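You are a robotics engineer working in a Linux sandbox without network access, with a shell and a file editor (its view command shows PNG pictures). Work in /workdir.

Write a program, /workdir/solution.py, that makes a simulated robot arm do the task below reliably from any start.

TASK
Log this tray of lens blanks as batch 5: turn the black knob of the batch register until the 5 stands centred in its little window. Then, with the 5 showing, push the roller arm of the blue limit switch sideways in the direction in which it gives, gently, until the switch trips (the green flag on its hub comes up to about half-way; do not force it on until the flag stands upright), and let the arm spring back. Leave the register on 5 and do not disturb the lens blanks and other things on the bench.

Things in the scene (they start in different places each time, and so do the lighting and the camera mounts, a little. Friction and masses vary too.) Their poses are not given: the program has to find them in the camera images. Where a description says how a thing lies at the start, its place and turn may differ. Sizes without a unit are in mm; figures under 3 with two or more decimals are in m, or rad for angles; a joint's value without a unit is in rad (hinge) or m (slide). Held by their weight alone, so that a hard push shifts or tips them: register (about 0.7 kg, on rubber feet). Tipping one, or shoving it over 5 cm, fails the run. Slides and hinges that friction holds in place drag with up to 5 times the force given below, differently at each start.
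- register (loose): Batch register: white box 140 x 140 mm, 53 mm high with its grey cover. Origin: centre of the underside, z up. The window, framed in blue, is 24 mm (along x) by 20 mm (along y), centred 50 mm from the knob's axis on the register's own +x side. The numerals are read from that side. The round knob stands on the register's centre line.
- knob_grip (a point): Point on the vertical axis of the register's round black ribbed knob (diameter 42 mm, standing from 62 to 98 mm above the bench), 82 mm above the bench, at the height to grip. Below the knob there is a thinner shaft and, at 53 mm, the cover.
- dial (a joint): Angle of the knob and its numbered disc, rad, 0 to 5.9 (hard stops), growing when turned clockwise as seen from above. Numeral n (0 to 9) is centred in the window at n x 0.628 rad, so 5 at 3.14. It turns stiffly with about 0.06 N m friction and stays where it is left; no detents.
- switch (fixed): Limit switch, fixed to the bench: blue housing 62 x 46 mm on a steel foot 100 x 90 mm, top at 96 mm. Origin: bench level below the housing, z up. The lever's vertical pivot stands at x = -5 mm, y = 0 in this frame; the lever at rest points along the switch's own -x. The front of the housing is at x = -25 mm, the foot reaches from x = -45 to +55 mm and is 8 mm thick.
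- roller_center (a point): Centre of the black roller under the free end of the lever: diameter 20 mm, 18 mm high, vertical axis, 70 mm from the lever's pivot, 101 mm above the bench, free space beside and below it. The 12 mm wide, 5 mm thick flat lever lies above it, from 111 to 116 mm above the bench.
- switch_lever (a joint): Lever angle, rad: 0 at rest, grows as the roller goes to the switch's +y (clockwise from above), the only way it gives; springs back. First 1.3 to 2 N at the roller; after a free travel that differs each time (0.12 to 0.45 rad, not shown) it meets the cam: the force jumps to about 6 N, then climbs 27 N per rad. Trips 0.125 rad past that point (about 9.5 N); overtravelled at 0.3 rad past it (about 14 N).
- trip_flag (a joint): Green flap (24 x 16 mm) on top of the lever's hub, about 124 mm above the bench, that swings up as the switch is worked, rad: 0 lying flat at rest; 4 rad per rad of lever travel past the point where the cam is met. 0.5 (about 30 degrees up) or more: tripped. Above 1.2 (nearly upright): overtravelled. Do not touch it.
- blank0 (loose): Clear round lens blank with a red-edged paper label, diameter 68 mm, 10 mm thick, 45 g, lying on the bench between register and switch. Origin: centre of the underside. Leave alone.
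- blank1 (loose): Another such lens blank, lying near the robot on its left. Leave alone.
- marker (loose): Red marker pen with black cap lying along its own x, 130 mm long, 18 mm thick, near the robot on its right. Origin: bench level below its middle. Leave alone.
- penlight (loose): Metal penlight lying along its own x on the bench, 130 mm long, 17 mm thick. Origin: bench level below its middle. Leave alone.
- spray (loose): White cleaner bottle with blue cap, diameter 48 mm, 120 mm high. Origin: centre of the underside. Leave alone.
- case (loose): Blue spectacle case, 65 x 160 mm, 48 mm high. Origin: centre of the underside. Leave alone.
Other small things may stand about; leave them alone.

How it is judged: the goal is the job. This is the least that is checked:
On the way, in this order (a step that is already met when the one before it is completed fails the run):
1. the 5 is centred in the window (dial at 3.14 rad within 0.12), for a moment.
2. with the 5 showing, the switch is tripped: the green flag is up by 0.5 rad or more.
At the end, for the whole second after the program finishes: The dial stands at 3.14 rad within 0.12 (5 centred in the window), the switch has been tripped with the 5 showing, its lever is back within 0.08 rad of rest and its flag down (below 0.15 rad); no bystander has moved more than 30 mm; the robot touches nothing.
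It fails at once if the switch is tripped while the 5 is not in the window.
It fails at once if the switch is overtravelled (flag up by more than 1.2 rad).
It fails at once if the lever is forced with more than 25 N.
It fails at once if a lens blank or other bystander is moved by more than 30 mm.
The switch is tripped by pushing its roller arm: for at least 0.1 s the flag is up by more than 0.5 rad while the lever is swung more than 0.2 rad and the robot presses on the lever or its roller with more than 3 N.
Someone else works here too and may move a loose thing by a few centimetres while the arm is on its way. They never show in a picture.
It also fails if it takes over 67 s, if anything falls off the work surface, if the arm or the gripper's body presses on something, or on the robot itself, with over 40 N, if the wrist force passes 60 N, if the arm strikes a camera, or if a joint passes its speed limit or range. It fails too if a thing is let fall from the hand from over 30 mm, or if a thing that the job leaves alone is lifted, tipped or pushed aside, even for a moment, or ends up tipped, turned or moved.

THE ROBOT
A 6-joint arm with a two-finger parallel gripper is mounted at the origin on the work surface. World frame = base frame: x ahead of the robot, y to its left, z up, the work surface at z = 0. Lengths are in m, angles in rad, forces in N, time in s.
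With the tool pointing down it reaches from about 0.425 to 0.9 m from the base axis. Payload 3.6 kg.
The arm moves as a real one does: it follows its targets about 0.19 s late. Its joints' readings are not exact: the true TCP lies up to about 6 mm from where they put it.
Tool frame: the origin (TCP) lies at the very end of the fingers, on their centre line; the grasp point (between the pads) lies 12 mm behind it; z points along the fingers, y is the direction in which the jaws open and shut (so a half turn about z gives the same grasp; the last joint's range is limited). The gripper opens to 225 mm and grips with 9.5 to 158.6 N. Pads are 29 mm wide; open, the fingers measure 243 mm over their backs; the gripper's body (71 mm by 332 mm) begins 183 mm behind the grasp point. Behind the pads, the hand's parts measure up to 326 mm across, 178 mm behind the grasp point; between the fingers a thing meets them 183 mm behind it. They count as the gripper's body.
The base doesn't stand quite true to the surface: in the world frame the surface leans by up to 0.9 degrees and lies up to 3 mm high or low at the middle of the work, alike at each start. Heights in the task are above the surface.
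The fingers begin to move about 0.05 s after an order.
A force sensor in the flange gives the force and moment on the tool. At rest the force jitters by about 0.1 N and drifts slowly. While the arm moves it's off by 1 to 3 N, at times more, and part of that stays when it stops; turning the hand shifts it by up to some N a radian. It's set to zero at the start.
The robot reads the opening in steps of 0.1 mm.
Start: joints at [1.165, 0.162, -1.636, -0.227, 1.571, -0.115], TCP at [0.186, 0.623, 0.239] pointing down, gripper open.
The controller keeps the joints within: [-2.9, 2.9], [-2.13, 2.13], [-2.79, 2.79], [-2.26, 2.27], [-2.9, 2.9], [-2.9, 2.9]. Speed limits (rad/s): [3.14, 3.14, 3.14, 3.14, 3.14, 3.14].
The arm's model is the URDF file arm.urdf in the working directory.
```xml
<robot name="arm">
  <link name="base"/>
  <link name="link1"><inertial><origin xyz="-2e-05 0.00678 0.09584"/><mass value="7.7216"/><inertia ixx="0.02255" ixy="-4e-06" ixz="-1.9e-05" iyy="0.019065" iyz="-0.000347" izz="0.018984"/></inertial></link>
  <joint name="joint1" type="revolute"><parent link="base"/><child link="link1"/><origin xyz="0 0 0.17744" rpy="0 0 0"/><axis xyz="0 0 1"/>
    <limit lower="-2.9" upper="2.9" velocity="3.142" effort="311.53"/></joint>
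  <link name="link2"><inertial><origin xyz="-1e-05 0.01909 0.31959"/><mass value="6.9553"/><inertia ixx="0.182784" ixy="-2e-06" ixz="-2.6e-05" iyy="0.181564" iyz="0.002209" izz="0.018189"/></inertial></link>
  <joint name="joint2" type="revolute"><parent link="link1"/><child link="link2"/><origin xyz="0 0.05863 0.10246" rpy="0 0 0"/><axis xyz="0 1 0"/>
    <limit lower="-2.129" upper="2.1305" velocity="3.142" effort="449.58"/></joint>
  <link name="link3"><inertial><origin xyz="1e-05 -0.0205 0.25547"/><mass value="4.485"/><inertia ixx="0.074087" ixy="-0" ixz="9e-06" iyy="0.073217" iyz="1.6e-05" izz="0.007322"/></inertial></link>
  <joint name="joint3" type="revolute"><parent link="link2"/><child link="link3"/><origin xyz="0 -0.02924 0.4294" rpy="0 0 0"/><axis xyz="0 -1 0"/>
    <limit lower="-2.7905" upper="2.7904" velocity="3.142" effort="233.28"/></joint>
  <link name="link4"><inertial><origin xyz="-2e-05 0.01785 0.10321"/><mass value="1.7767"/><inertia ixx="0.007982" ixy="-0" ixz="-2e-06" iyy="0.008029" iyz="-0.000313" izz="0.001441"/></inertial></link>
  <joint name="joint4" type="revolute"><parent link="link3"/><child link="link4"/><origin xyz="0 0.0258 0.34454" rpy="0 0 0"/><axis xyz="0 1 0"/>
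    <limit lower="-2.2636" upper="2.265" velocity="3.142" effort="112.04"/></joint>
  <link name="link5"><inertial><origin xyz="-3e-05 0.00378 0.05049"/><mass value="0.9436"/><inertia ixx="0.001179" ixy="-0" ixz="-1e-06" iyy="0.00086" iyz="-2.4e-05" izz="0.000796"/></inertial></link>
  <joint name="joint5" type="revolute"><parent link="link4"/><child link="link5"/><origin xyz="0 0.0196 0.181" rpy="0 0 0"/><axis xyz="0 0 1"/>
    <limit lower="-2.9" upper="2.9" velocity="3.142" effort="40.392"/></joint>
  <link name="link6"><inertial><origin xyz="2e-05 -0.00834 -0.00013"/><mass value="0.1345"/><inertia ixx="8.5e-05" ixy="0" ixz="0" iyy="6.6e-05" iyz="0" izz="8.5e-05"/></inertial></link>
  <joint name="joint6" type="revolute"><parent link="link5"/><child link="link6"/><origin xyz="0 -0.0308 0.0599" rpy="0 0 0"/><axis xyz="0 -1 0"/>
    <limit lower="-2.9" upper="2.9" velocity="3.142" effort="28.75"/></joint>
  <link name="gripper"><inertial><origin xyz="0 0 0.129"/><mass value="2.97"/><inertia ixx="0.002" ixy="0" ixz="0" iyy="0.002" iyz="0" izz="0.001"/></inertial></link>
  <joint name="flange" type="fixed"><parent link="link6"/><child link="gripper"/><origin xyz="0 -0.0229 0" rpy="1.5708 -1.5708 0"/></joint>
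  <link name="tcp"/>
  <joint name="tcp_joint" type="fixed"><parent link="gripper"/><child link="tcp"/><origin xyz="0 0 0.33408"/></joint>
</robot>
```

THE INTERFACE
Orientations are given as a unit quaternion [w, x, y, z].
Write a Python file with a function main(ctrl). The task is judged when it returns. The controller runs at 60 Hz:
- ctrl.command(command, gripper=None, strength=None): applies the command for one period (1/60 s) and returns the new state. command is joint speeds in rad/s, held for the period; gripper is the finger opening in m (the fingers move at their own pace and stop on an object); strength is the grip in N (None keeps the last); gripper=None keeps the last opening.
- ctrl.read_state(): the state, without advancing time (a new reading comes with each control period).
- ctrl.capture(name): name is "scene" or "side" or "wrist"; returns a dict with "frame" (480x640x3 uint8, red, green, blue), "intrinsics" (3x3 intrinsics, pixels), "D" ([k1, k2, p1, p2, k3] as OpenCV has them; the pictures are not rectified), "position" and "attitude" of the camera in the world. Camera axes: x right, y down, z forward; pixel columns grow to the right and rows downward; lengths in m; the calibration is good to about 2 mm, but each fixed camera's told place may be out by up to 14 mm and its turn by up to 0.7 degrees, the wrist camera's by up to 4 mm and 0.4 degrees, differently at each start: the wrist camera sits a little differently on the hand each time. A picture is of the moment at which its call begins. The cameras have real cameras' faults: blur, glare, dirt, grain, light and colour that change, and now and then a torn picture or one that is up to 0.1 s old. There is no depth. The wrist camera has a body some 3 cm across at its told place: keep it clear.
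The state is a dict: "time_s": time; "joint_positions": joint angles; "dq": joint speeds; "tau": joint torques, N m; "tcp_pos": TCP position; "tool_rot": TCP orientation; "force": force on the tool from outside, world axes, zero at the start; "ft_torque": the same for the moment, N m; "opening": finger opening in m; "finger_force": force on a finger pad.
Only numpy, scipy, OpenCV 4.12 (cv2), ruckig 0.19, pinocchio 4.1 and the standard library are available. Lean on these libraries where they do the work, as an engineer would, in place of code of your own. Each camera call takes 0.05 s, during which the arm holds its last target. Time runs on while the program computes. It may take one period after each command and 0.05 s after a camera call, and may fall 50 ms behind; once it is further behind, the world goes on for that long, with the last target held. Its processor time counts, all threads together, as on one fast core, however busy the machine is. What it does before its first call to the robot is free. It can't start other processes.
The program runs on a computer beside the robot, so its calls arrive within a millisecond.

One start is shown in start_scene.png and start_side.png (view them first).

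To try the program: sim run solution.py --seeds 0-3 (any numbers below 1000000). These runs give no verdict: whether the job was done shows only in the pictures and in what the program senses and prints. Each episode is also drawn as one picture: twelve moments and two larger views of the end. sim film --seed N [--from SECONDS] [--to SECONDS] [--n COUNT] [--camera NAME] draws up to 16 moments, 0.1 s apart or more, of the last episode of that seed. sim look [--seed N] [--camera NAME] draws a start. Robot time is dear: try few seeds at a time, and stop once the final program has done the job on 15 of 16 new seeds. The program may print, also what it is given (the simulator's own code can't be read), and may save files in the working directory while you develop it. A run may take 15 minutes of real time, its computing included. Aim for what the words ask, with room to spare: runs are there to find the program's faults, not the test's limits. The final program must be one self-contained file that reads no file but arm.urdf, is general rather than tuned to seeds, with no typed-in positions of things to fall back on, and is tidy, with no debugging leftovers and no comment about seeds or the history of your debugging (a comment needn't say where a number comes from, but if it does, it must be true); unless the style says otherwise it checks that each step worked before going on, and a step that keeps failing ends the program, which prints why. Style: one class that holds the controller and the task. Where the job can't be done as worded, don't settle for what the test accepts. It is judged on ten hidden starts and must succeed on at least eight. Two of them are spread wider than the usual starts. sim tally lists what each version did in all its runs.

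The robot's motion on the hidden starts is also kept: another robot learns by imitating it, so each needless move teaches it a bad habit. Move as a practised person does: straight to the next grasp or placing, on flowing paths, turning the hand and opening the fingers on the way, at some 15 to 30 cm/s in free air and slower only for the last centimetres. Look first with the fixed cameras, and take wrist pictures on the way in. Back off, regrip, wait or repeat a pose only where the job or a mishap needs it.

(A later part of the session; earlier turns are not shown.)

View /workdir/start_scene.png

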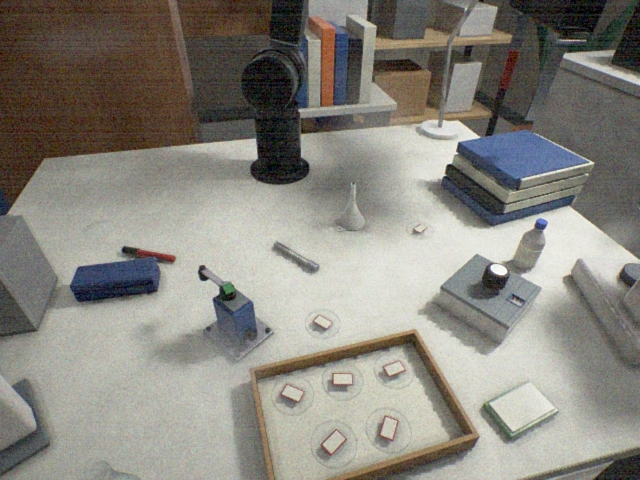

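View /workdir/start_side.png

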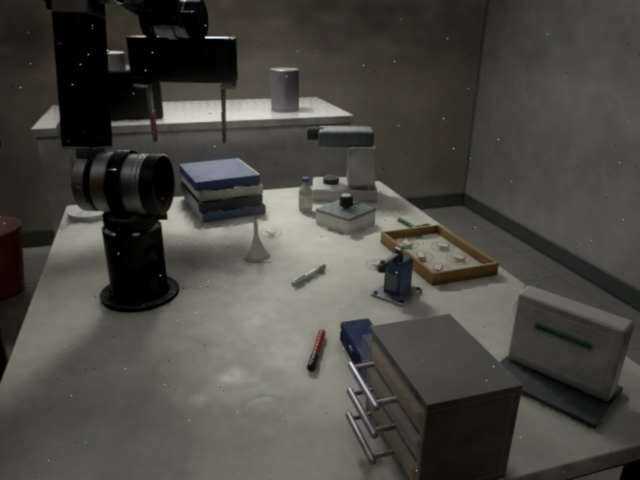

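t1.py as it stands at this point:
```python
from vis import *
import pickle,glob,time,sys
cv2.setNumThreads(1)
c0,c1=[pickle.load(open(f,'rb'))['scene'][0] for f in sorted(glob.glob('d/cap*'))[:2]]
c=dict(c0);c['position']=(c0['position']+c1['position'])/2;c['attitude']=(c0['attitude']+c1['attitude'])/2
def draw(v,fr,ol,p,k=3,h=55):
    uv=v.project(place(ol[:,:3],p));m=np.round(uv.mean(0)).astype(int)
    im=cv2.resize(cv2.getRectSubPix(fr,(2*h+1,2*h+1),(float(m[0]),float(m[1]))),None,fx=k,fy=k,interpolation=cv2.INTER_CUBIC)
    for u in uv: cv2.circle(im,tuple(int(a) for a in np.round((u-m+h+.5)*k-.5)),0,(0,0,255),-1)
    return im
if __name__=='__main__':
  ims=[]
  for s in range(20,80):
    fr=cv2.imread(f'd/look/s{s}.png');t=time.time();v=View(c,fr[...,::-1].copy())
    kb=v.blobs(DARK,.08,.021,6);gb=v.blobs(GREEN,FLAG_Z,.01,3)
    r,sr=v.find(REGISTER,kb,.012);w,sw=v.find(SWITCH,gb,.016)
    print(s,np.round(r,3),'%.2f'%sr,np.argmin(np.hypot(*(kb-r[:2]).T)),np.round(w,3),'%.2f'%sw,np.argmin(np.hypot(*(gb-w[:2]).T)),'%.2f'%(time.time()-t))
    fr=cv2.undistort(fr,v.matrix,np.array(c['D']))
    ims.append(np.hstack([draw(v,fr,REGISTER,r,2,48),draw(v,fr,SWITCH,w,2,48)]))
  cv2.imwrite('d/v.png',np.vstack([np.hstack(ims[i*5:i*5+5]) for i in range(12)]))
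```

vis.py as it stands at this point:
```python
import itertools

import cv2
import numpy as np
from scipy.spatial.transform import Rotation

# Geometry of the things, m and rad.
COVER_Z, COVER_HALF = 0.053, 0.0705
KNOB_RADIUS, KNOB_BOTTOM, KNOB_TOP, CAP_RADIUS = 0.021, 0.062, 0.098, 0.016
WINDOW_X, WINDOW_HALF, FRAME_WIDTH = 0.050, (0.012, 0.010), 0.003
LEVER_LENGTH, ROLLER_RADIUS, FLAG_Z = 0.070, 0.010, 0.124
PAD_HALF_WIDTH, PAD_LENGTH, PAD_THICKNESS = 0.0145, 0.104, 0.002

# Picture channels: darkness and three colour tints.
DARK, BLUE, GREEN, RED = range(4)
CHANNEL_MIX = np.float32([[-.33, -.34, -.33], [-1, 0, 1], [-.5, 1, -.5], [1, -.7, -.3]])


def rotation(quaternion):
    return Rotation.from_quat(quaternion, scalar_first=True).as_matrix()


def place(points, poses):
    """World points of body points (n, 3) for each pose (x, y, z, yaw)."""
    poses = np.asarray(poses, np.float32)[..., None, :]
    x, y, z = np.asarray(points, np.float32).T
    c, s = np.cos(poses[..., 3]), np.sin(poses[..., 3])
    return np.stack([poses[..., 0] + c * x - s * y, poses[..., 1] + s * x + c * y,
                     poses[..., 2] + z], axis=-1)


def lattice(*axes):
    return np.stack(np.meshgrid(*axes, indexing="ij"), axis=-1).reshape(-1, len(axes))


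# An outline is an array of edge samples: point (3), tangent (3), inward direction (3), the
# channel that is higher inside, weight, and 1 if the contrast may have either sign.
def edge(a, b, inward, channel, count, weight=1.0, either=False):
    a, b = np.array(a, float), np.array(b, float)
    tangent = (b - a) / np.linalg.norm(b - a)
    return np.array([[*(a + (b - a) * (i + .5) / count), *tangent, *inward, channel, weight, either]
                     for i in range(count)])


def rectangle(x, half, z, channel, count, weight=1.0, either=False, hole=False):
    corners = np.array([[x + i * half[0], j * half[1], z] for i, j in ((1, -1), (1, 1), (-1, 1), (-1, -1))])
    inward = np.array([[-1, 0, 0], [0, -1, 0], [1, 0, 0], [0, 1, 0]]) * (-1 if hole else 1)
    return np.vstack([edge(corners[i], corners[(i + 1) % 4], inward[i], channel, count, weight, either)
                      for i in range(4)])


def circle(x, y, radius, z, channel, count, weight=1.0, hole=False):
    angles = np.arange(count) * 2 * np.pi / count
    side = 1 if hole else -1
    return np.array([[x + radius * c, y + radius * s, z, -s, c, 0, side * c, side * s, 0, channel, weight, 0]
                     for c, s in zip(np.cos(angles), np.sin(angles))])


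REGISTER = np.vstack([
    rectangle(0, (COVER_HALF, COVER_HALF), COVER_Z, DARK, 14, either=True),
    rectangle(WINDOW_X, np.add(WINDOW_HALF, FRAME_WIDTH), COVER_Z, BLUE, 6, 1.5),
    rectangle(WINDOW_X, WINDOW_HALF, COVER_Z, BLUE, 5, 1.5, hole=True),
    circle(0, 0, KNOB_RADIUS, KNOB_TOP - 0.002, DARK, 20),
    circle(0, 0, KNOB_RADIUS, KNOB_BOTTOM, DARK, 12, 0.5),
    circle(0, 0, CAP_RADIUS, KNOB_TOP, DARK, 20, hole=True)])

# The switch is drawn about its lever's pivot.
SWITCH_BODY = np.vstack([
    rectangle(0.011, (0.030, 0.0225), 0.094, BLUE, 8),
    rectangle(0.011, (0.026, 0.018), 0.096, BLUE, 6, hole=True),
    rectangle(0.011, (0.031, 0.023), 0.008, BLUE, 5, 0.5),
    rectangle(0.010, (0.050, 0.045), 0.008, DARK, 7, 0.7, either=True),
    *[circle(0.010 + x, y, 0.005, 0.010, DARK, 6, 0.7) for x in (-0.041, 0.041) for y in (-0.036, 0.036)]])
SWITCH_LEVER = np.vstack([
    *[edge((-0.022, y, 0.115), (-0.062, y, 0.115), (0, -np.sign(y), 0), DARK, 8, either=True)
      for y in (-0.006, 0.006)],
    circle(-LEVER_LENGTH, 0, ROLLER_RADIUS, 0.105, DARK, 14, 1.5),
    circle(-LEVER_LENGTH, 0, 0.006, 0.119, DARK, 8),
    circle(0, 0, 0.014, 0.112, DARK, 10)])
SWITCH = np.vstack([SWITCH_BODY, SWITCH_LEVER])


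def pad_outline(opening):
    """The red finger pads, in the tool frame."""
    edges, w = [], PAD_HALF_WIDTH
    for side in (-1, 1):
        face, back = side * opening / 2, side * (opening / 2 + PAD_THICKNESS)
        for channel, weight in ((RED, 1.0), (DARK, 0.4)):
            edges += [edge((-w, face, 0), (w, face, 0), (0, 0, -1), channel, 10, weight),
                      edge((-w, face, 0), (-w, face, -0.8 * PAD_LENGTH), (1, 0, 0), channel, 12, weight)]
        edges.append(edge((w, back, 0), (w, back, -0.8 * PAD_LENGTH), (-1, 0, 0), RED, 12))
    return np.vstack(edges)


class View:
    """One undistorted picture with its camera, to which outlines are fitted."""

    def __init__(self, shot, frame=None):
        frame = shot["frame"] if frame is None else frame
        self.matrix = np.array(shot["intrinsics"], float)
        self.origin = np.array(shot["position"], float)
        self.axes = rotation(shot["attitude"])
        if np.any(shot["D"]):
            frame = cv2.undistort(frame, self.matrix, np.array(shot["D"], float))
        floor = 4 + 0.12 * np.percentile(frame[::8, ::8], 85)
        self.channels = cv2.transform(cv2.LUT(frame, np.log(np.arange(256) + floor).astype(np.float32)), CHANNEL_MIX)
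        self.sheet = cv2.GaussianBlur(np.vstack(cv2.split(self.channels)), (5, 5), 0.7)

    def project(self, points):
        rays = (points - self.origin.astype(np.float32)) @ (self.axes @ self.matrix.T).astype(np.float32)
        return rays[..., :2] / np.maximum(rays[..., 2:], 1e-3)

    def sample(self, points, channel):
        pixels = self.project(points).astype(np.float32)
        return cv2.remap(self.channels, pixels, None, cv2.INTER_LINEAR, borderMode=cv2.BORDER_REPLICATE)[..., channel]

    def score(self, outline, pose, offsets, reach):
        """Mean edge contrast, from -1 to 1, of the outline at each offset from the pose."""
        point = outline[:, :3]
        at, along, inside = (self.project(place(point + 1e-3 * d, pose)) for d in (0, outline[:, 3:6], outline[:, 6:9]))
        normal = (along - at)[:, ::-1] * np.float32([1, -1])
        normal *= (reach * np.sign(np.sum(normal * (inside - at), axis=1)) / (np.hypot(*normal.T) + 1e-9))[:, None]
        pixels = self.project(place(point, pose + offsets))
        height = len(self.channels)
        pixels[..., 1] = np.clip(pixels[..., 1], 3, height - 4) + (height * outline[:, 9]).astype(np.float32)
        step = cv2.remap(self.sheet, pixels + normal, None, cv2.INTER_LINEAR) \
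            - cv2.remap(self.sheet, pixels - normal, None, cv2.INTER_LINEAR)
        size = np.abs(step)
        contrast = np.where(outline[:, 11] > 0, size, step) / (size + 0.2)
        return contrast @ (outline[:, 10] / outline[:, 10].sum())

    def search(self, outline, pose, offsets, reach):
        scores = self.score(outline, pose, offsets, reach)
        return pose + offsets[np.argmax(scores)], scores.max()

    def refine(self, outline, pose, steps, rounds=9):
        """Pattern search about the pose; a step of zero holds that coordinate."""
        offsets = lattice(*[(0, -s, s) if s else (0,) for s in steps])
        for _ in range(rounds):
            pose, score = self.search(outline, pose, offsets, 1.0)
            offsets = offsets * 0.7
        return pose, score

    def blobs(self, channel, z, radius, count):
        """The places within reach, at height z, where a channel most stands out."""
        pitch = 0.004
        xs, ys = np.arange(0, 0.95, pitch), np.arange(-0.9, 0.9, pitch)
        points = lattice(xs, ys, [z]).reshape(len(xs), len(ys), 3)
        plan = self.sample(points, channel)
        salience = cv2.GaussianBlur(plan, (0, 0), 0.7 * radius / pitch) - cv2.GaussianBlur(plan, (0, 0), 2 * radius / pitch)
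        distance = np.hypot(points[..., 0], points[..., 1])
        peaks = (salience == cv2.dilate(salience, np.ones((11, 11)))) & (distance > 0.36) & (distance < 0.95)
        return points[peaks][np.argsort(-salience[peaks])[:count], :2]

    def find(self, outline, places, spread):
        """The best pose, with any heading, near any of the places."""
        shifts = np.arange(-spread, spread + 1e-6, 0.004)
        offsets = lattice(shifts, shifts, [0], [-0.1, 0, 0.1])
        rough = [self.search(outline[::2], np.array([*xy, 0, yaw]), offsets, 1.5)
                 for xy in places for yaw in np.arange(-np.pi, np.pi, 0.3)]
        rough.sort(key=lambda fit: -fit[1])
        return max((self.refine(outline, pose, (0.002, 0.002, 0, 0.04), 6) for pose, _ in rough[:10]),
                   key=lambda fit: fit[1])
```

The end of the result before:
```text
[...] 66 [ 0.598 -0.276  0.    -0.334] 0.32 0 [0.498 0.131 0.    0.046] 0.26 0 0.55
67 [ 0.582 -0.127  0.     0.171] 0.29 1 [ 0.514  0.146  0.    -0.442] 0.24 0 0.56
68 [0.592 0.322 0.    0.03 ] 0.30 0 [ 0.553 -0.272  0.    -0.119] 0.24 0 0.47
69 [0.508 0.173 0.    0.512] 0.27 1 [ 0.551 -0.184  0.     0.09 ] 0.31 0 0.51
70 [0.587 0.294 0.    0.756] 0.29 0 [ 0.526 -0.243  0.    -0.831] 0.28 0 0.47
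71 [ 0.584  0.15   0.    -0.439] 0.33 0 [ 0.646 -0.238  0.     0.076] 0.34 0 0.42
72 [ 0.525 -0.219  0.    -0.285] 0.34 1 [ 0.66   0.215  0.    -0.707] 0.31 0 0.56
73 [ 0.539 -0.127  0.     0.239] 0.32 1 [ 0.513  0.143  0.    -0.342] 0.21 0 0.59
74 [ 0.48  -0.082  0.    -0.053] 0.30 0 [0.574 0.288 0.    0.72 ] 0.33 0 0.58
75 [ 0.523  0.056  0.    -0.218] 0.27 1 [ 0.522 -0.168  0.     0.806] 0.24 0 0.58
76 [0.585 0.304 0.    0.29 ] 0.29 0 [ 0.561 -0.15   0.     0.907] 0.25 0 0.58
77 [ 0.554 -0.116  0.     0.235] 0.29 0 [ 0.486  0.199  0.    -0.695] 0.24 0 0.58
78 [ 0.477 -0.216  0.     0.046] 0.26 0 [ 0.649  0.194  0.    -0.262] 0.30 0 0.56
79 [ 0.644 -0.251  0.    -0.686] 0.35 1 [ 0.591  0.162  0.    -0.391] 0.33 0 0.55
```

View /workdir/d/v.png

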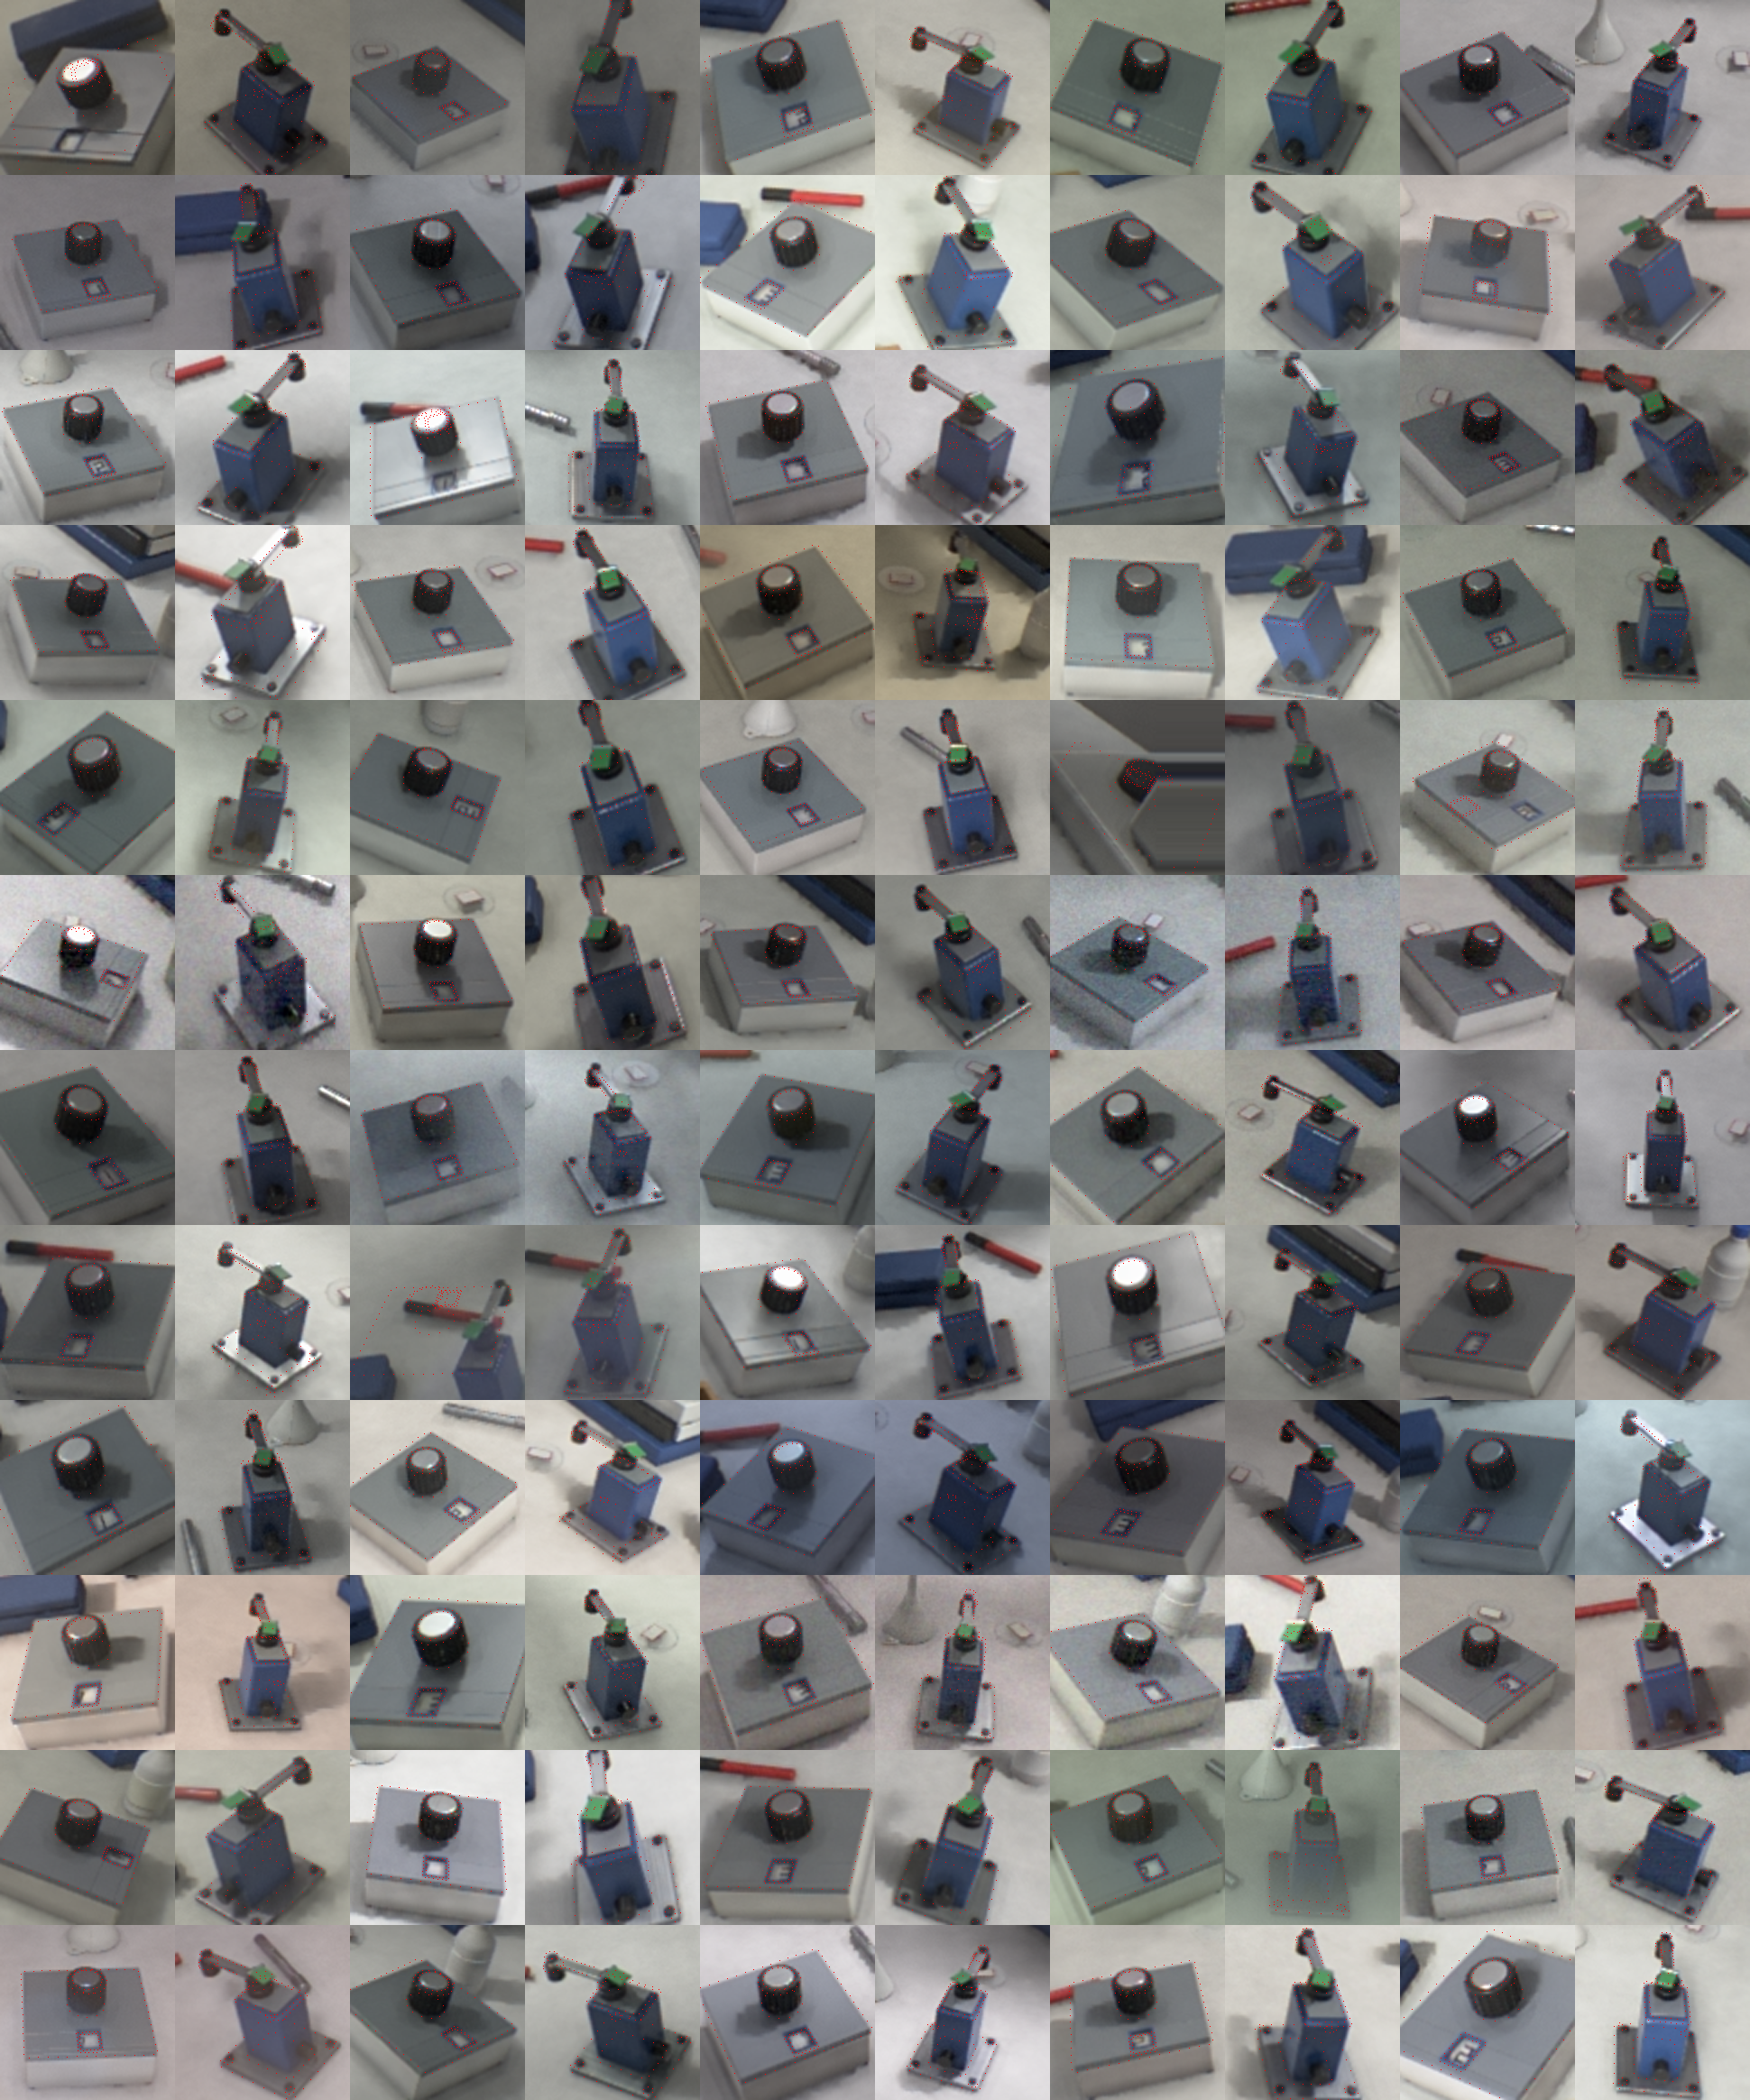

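```bash
cd /workdir; for s in 43 56; do f=$(sim look --seed $s --camera side | awk '{print $2}'); mv $f d/look/d$s.png; done; python3 - <<'E'
from t1 import *
ims=[]
for s in (43,56,73):
    fr=cv2.imread(f'd/look/s{s}.png');v=View(c,fr[...,::-1].copy())
    kb=v.blobs(DARK,.08,.021,10)
    for i,u in enumerate(v.project(np.c_[kb,np.full(10,.08)])): cv2.putText(fr,str(i),(int(u[0]),int(u[1])),0,.5,(0,0,255))
    ims.append(fr)
cv2.imwrite('d/v.png',np.vstack([np.hstack(ims),np.hstack([cv2.imread('d/look/d43.png'),cv2.imread('d/look/d56.png'),cv2.imread('d/look/s20.png')])]))
E
```

View /workdir/d/v.png

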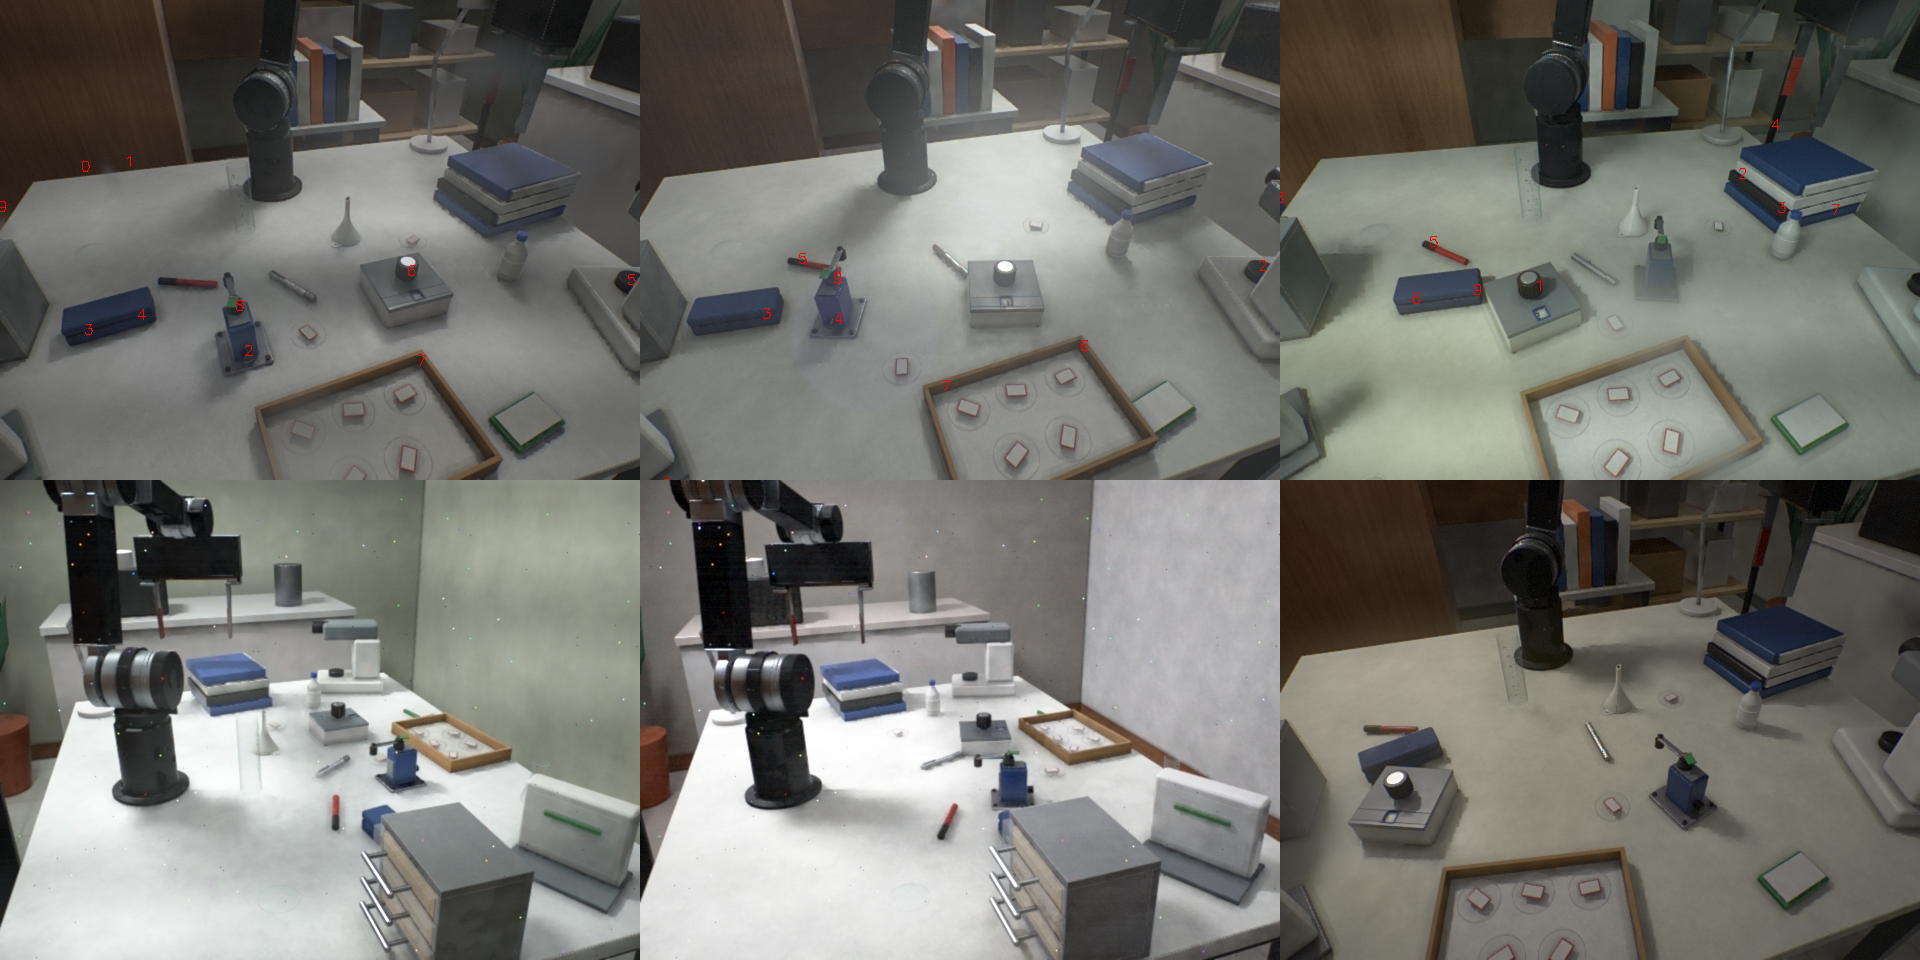

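```bash
cd /workdir; python3 - <<'E'
s=open('vis.py').read()
a=s.index('    def blobs');
s=s[:a]+'''    def blobs(self, channel, z, radius, count):
        """The places within reach, at height z, where a channel stands out from all round."""
        pitch = 0.004
        xs, ys = np.arange(0, 0.95, pitch), np.arange(-0.9, 0.9, pitch)
        points = lattice(xs, ys, [z]).reshape(len(xs), len(ys), 3)
        plan = cv2.GaussianBlur(self.sample(points, channel), (0, 0), 1.5)
        size = round(radius / pitch)
        ring = cv2.circle(np.zeros((2 * size + 1,) * 2, np.uint8), (size, size), size, 1)
        salience = plan - cv2.dilate(plan, ring)
        distance = np.hypot(points[..., 0], points[..., 1])
        peaks = (salience == cv2.dilate(salience, np.ones((11, 11)))) & (distance > 0.36) & (distance < 0.95)
        return points[peaks][np.argsort(-salience[peaks])[:count], :2]

    def find(self, outline, places, spread):
        """The best pose, with any heading, near any of the places."""
        shifts = np.arange(-spread, spread + 1e-6, 0.004)
        offsets = lattice(shifts, shifts, [0], [-0.1, 0, 0.1])
        rough = [self.search(outline[::2], np.array([*xy, 0, yaw]), offsets, 1.5)
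                 for xy in places for yaw in np.arange(-np.pi, np.pi, 0.3)]
        rough.sort(key=lambda fit: -fit[1])
        steps = (0.002, 0.002, 0, 0.04)
        pose, _ = max((self.refine(outline, pose, steps, 6) for pose, _ in rough[:8]), key=lambda fit: fit[1])
        return max((self.refine(outline, pose + (0, 0, 0, k * np.pi / 2), steps, 6) for k in range(4)),
                   key=lambda fit: fit[1])
'''
s=s.replace("""    circle(0, 0, KNOB_RADIUS, KNOB_TOP""","""    rectangle(WINDOW_X, WINDOW_HALF, COVER_Z, DARK, 5, hole=True),
    circle(0, 0, KNOB_RADIUS, KNOB_TOP""")
s=s.replace("(size + 0.2)","(size + 0.15)")
open('vis.py','w').write(s)
s=open('t1.py').read()
s=s.replace("v.blobs(DARK,.08,.021,6)","v.blobs(DARK,.08,.045,5)").replace("FLAG_Z,.01,3","FLAG_Z,.025,2").replace("kb,.012","kb,.016").replace("gb,.016","gb,.02")
open('t1.py','w').write(s)
E
OMP_NUM_THREADS=1 python3 t1.py | awk '{printf "%s%s",$0,(NR%2?"   |   ":"\n")}'
cat > t2.py <<'E'
from t1 import *
log,pics=pickle.load(open('d/ex1.pkl','rb'))
def mount(v,s):
    Rt=rotation(s['tool_rot']);ol=pad_outline(s['opening']).copy()
    ol[:,:9]=(ol[:,:9].reshape(-1,3)@Rt.T).reshape(-1,9)
    g=np.arange(-.006,.0061,.002);p=np.r_[s['tcp_pos'],0]
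    q,_=v.search(ol,p,lattice(g,g,g[::2],[0]),1.5);q,sc=v.refine(ol,q,(.001,.001,.002,0))
    return Rt.T@(p-q)[:3],sc
if __name__=='__main__':
  M=[]
  for p in pics:
    if p['name']=='wrist' and p['state']['opening']>.05:
        t=time.time();v=View(p);t1=time.time();m,sc=mount(v,p['state']);M.append(m);print(p['tag'],np.round(m*1e3,1),'%.2f %.3f %.3f'%(sc,t1-t,time.time()-t1))
  m=np.median(M,0);ims=[]
  for p in pics:
    if p['name']=='wrist' and p['tag']!='start':
        v=View(p);v.origin+=rotation(p['state']['tool_rot'])@m;t=time.time()
        ol,p0=(SWITCH,[.52,-.073,0,0]) if p['tag'][0]=='s' else (REGISTER,[.46,.26,0,.1])
        g=np.arange(-.04,.041,.004)
        q,_=v.search(ol[::2],np.array(p0),lattice(g,g,[0],[-.1,0,.1]),1.5);q,sc=v.refine(ol,q,(.002,.002,.004,.03))
        print(p['tag'],np.round(q,4),'%.2f %.3f'%(sc,time.time()-t),np.round(p['state']['tcp_pos'],3));ims.append(draw(v,p['frame'][...,::-1].copy(),ol,q,4,70))
  ims=[ims[i] for i in (3,5,10,14,20,-1)]
  cv2.imwrite('d/v.png',np.vstack([np.hstack(ims[:3]),np.hstack(ims[3:])]))
  w=pics[6]
  for s in range(20,32):
    v=View(w,cv2.imread(f'd/look/w{s}.png')[...,::-1].copy());m,sc=mount(v,w['state']);print(s,np.round(m*1e3,1),'%.2f'%sc)
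E
OMP_NUM_THREADS=1 python3 t2.py
```

View /workdir/d/v.png

```text
20 [ 0.538 -0.356  0.    -2.876] 0.25 0 [0.631 0.143 0.    0.409] 0.31 0 0.71   |   21 [0.426 0.251 0.    0.246] 0.26 2 [ 0.656 -0.204  0.    -0.254] 0.33 0 0.69
22 [ 0.558 -0.253  0.    -2.999] 0.29 0 [0.526 0.235 0.    0.668] 0.32 0 0.69   |   23 [ 0.68   0.187  0.    -0.767] 0.38 0 [ 0.581 -0.196  0.    -0.502] 0.34 0 0.68
24 [ 0.501 -0.1    0.     0.365] 0.37 0 [ 0.497  0.155  0.    -0.79 ] 0.35 0 0.68   |   25 [0.454 0.064 0.    0.018] 0.28 0 [ 0.481 -0.299  0.     0.105] 0.31 0 0.69
26 [0.584 0.151 0.    0.066] 0.32 0 [ 0.606 -0.207  0.    -0.469] 0.27 0 0.70   |   27 [ 0.527 -0.243  0.    -0.76 ] 0.31 0 [ 0.685  0.283  0.    -0.179] 0.28 0 0.72
28 [0.621 0.358 0.    0.174] 0.33 0 [ 0.656 -0.127  0.     0.59 ] 0.33 0 0.70   |   29 [ 0.545  0.202  0.    -0.472] 0.28 0 [ 0.484 -0.305  0.    -0.75 ] 0.21 0 0.41
30 [0.542 0.097 0.    0.046] 0.34 0 [ 0.59  -0.18   0.    -0.662] 0.31 0 0.41   |   31 [ 0.498 -0.259  0.    -0.392] 0.19 1 [ 0.555  0.109  0.    -0.307] 0.34 0 0.40
32 [ 0.559 -0.038  0.     0.034] 0.39 0 [0.598 0.19  0.    0.498] 0.31 0 0.41   |   33 [ 0.66  -0.282  0.    -0.082] 0.26 0 [0.614 0.214 0.    0.012] 0.27 0 0.41
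34 [0.457 0.239 0.    0.221] 0.29 0 [ 0.532 -0.264  0.     0.62 ] 0.26 0 0.40   |   35 [ 0.513  0.327  0.    -0.236] 0.27 2 [ 0.552 -0.239  0.    -0.614] 0.24 0 0.40
36 [0.54  0.176 0.    0.003] 0.33 0 [ 0.593 -0.161  0.     0.293] 0.39 0 0.41   |   37 [ 0.569 -0.16   0.     0.306] 0.32 0 [0.525 0.289 0.    2.726] 0.24 0 0.41
38 [ 0.616  0.09   0.    -0.332] 0.36 0 [ 0.506 -0.309  0.    -0.423] 0.24 0 0.40   |   39 [ 0.517 -0.065  0.     0.247] 0.33 0 [ 0.527  0.24   0.    -0.331] 0.30 0 0.39
40 [ 0.592 -0.238  0.    -0.877] 0.37 0 [ 0.567  0.202  0.    -0.537] 0.29 0 0.40   |   41 [0.617 0.31  0.    0.732] 0.37 0 [ 0.619 -0.209  0.     0.179] 0.45 0 0.41
42 [0.483 0.095 0.    0.18 ] 0.32 1 [ 0.471 -0.104  0.     0.033] 0.38 0 0.40   |   43 [0.573 0.176 0.    0.066] 0.25 0 [ 0.611 -0.158  0.     0.084] 0.35 0 0.41
44 [ 0.529  0.217  0.    -1.253] 0.25 0 [ 0.519 -0.104  0.    -0.207] 0.35 0 0.40   |   45 [0.502 0.239 0.    0.727] 0.26 0 [ 0.622 -0.09   0.     0.383] 0.29 0 0.41
46 [ 0.542  0.192  0.    -0.176] 0.35 0 [ 0.583 -0.264  0.     0.176] 0.40 0 0.41   |   47 [ 0.485  0.303  0.    -0.156] 0.30 0 [ 0.527 -0.128  0.     0.435] 0.29 0 0.40
48 [0.494 0.197 0.    0.489] 0.31 0 [ 0.464 -0.169  0.    -0.077] 0.34 0 0.41   |   49 [0.472 0.332 0.    0.032] 0.31 0 [ 0.576 -0.151  0.     0.514] 0.30 0 0.61
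50 [0.707 0.165 0.    0.097] 0.38 0 [ 0.535 -0.112  0.     0.046] 0.39 0 0.53   |   51 [ 0.492 -0.146  0.     0.125] 0.33 2 [0.488 0.205 0.    0.039] 0.33 0 0.40
52 [ 0.574 -0.17   0.    -0.492] 0.32 0 [ 0.579  0.177  0.    -0.858] 0.32 0 0.40   |   53 [ 0.596 -0.164  0.     0.583] 0.36 0 [0.519 0.287 0.    0.59 ] 0.33 0 0.66
54 [ 0.501 -0.135  0.     0.604] 0.26 0 [ 0.433  0.169  0.    -0.333] 0.28 0 0.54   |   55 [ 0.54  -0.239  0.    -0.367] 0.33 1 [0.533 0.158 0.    0.407] 0.29 1 0.60
56 [0.564 0.091 0.    2.669] 0.16 1 [ 0.522 -0.228  0.    -0.266] 0.22 0 0.45   |   57 [ 0.632  0.259  0.    -0.053] 0.27 0 [ 0.463 -0.268  0.     0.108] 0.35 0 0.44
58 [ 0.667 -0.151  0.    -3.174] 0.21 0 [0.466 0.38  0.    0.244] 0.34 0 0.44   |   59 [ 0.457 -0.285  0.    -0.446] 0.32 0 [0.592 0.297 0.    0.521] 0.35 0 0.40
60 [ 0.634 -0.233  0.     0.35 ] 0.31 0 [ 0.541  0.028  0.    -0.082] 0.34 0 0.47   |   61 [ 0.514 -0.084  0.     0.617] 0.35 0 [0.498 0.358 0.    0.308] 0.31 0 0.49
62 [ 0.5   -0.232  0.    -3.12 ] 0.23 1 [0.597 0.314 0.    0.318] 0.35 0 0.39   |   63 [ 0.541 -0.302  0.    -0.487] 0.35 0 [0.487 0.276 0.    0.149] 0.34 0 0.39
64 [ 0.539 -0.256  0.    -0.417] 0.32 1 [0.57  0.177 0.    0.255] 0.28 0 0.38   |   65 [ 0.493 -0.25   0.    -0.097] 0.32 1 [ 0.398  0.26   0.    -0.26 ] 0.29 0 0.38
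66 [ 0.597 -0.276  0.     5.971] 0.34 0 [0.496 0.131 0.    0.037] 0.30 0 0.39   |   67 [ 0.582 -0.127  0.     0.171] 0.32 0 [ 0.513  0.146  0.    -0.444] 0.28 0 0.40
68 [0.593 0.322 0.    0.035] 0.34 0 [ 0.553 -0.272  0.    -0.129] 0.28 0 0.38   |   69 [0.508 0.173 0.    0.518] 0.29 1 [ 0.551 -0.184  0.     0.088] 0.35 0 0.39
70 [0.587 0.295 0.    0.745] 0.32 1 [ 0.526 -0.243  0.    -0.839] 0.32 0 0.40   |   71 [ 0.584  0.15   0.    -0.442] 0.37 0 [ 0.646 -0.238  0.     0.076] 0.38 0 0.39
72 [ 0.525 -0.218  0.    -0.29 ] 0.38 0 [ 0.661  0.215  0.    -0.706] 0.35 0 0.39   |   73 [ 0.54  -0.127  0.     0.247] 0.37 0 [ 0.515  0.142  0.    -0.329] 0.25 0 0.38
74 [ 0.48  -0.082  0.    -0.053] 0.33 0 [0.574 0.289 0.    0.726] 0.37 0 0.40   |   75 [ 0.521  0.057  0.    -0.214] 0.31 0 [ 0.522 -0.168  0.     0.814] 0.27 0 0.40
76 [0.585 0.304 0.    0.29 ] 0.33 0 [ 0.561 -0.15   0.     0.907] 0.28 0 0.38   |   77 [ 0.555 -0.116  0.     0.234] 0.33 0 [ 0.486  0.198  0.    -0.702] 0.27 0 0.39
78 [ 0.477 -0.216  0.     0.049] 0.30 0 [ 0.649  0.194  0.    -0.264] 0.34 0 0.40   |   79 [ 0.644 -0.251  0.    -0.681] 0.38 0 [ 0.591  0.162  0.    -0.395] 0.37 0 0.40
start [-0.  -0.6  5.5] 0.57 0.021 0.009
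start [ 0.1 -0.6  5.7] 0.57 0.016 0.008
start [-0.  -0.6  5.9] 0.57 0.012 0.008
mv [-0.3 -0.9  7.5] 0.56 0.015 0.009
mv [-0.3 -0.8  8.7] 0.55 0.010 0.009
mv [-0.4 -0.9 11.3] 0.57 0.016 0.008
mv [-0.4 -0.9 11.8] 0.61 0.010 0.009
mv [ 0.1 -1.  11.4] 0.51 0.017 0.008
mv [ 0.4 -0.9 12. ] 0.62 0.011 0.009
mv [ 0.4 -0.8 11.8] 0.62 0.016 0.008
r20 [ 0.6 -0.9 11.6] 0.63 0.011 0.009
r20 [ 0.7 -0.9 11.4] 0.63 0.024 0.009
r20 [ 0.7 -0.9 11.3] 0.63 0.011 0.009
r12 [ 0.6 -0.9 11.1] 0.63 0.016 0.008
r12 [ 0.6 -0.9 11.6] 0.63 0.010 0.008
r12 [ 0.6 -0.9 11. ] 0.63 0.016 0.009
r12 [ 0.7 -0.9 11.1] 0.63 0.010 0.008
r12a [ 0.3 -0.9 12. ] 0.53 0.017 0.011
r12a [ 0.5 -0.8 11.8] 0.53 0.013 0.009
r12a [ 0.3 -1.  12.2] 0.54 0.019 0.009
r12b [ 0.6 -1.  10.9] 0.61 0.012 0.009
r12b [ 0.5 -1.  10.8] 0.61 0.020 0.012
r12b [ 0.6 -1.  10.2] 0.61 0.020 0.011
mv [ 5.042e-01  2.624e-01 -2.000e-04  6.690e-02] 0.08 0.020 [0.186 0.622 0.238]
mv [0.464  0.2999 0.0013 0.0556] 0.11 0.019 [0.202 0.602 0.236]
mv [ 0.4682  0.2661 -0.0039  0.0475] 0.34 0.021 [0.241 0.549 0.231]
mv [ 0.4687  0.2637 -0.0048  0.0359] 0.36 0.021 [0.3   0.469 0.223]
mv [ 0.4692  0.2604 -0.0088  0.0451] 0.34 0.021 [0.363 0.383 0.213]
mv [ 0.469   0.2604 -0.0095  0.0418] 0.38 0.018 [0.414 0.312 0.206]
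mv [ 0.4686  0.2608 -0.0098  0.0425] 0.40 0.020 [0.442 0.275 0.204]
r20 [ 0.4682  0.2607 -0.0103  0.039 ] 0.42 0.019 [0.448 0.265 0.2  ]
r20 [ 0.4682  0.2607 -0.0098  0.0378] 0.41 0.019 [0.448 0.265 0.2  ]
r20 [ 0.4682  0.2608 -0.0103  0.0369] 0.41 0.022 [0.448 0.265 0.2  ]
r12 [ 0.4686  0.2609 -0.0086  0.0446] 0.44 0.018 [0.448 0.265 0.126]
r12 [ 0.4686  0.2608 -0.0088  0.0429] 0.44 0.027 [0.448 0.265 0.126]
r12 [ 0.4686  0.2609 -0.0088  0.0431] 0.44 0.028 [0.448 0.265 0.126]
r12 [ 0.4685  0.2609 -0.0085  0.0431] 0.44 0.022 [0.448 0.265 0.125]
r12a [ 0.4694  0.258  -0.0085  0.0497] 0.42 0.023 [0.448 0.265 0.125]
r12a [ 0.4693  0.2582 -0.0081  0.0498] 0.42 0.019 [0.448 0.265 0.125]
r12a [ 0.4693  0.258  -0.0082  0.0508] 0.42 0.019 [0.448 0.265 0.125]
r12b [ 0.4707  0.2612 -0.0062  0.0515] 0.42 0.021 [0.448 0.265 0.125]
r12b [ 0.4706  0.2613 -0.0055  0.0522] 0.41 0.020 [0.448 0.265 0.125]
r12b [ 0.4705  0.2613 -0.0061  0.0548] 0.41 0.024 [0.448 0.265 0.125]
s20 [ 0.523  -0.072  -0.0126  0.0283] 0.39 0.019 [ 0.46  -0.073  0.2  ]
s20 [ 0.5229 -0.072  -0.0117  0.0295] 0.39 0.022 [ 0.46  -0.073  0.2  ]
s20 [ 0.5229 -0.072  -0.012   0.03  ] 0.40 0.018 [ 0.46  -0.073  0.2  ]
s16 [ 0.523  -0.0728 -0.0071  0.0193] 0.42 0.022 [ 0.445 -0.115  0.161]
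s16 [ 0.523  -0.0729 -0.0066  0.018 ] 0.42 0.018 [ 0.445 -0.115  0.161]
s16 [ 0.5229 -0.0727 -0.0079  0.0203] 0.42 0.019 [ 0.445 -0.115  0.16 ]
s09 [ 0.5231 -0.0725 -0.0087  0.0271] 0.40 0.021 [ 0.445 -0.115  0.091]
s09 [ 0.5231 -0.0726 -0.0086  0.0252] 0.40 0.019 [ 0.445 -0.115  0.091]
s09 [ 0.523  -0.0725 -0.0089  0.0257] 0.40 0.020 [ 0.445 -0.115  0.09 ]
20 [-1.9  0.   6.6] 0.70
21 [-3.5 -1.   4.6] 0.75
22 [-1.2 -1.4  2.7] 0.72
23 [-0.8 -0.8  7. ] 0.67
24 [-5.9  2.9  3.3] 0.69
25 [-0.6  2.6  4. ] 0.70
26 [1.  1.4 4.3] 0.45
27 [-2.6 -3.4  2. ] 0.66
28 [-4.4  1.3  1.5] 0.53
29 [-0.2 -1.   6.2] 0.70
30 [-0.7  0.1  3. ] 0.72
31 [-4.4 -3.2  3.8] 0.55
```

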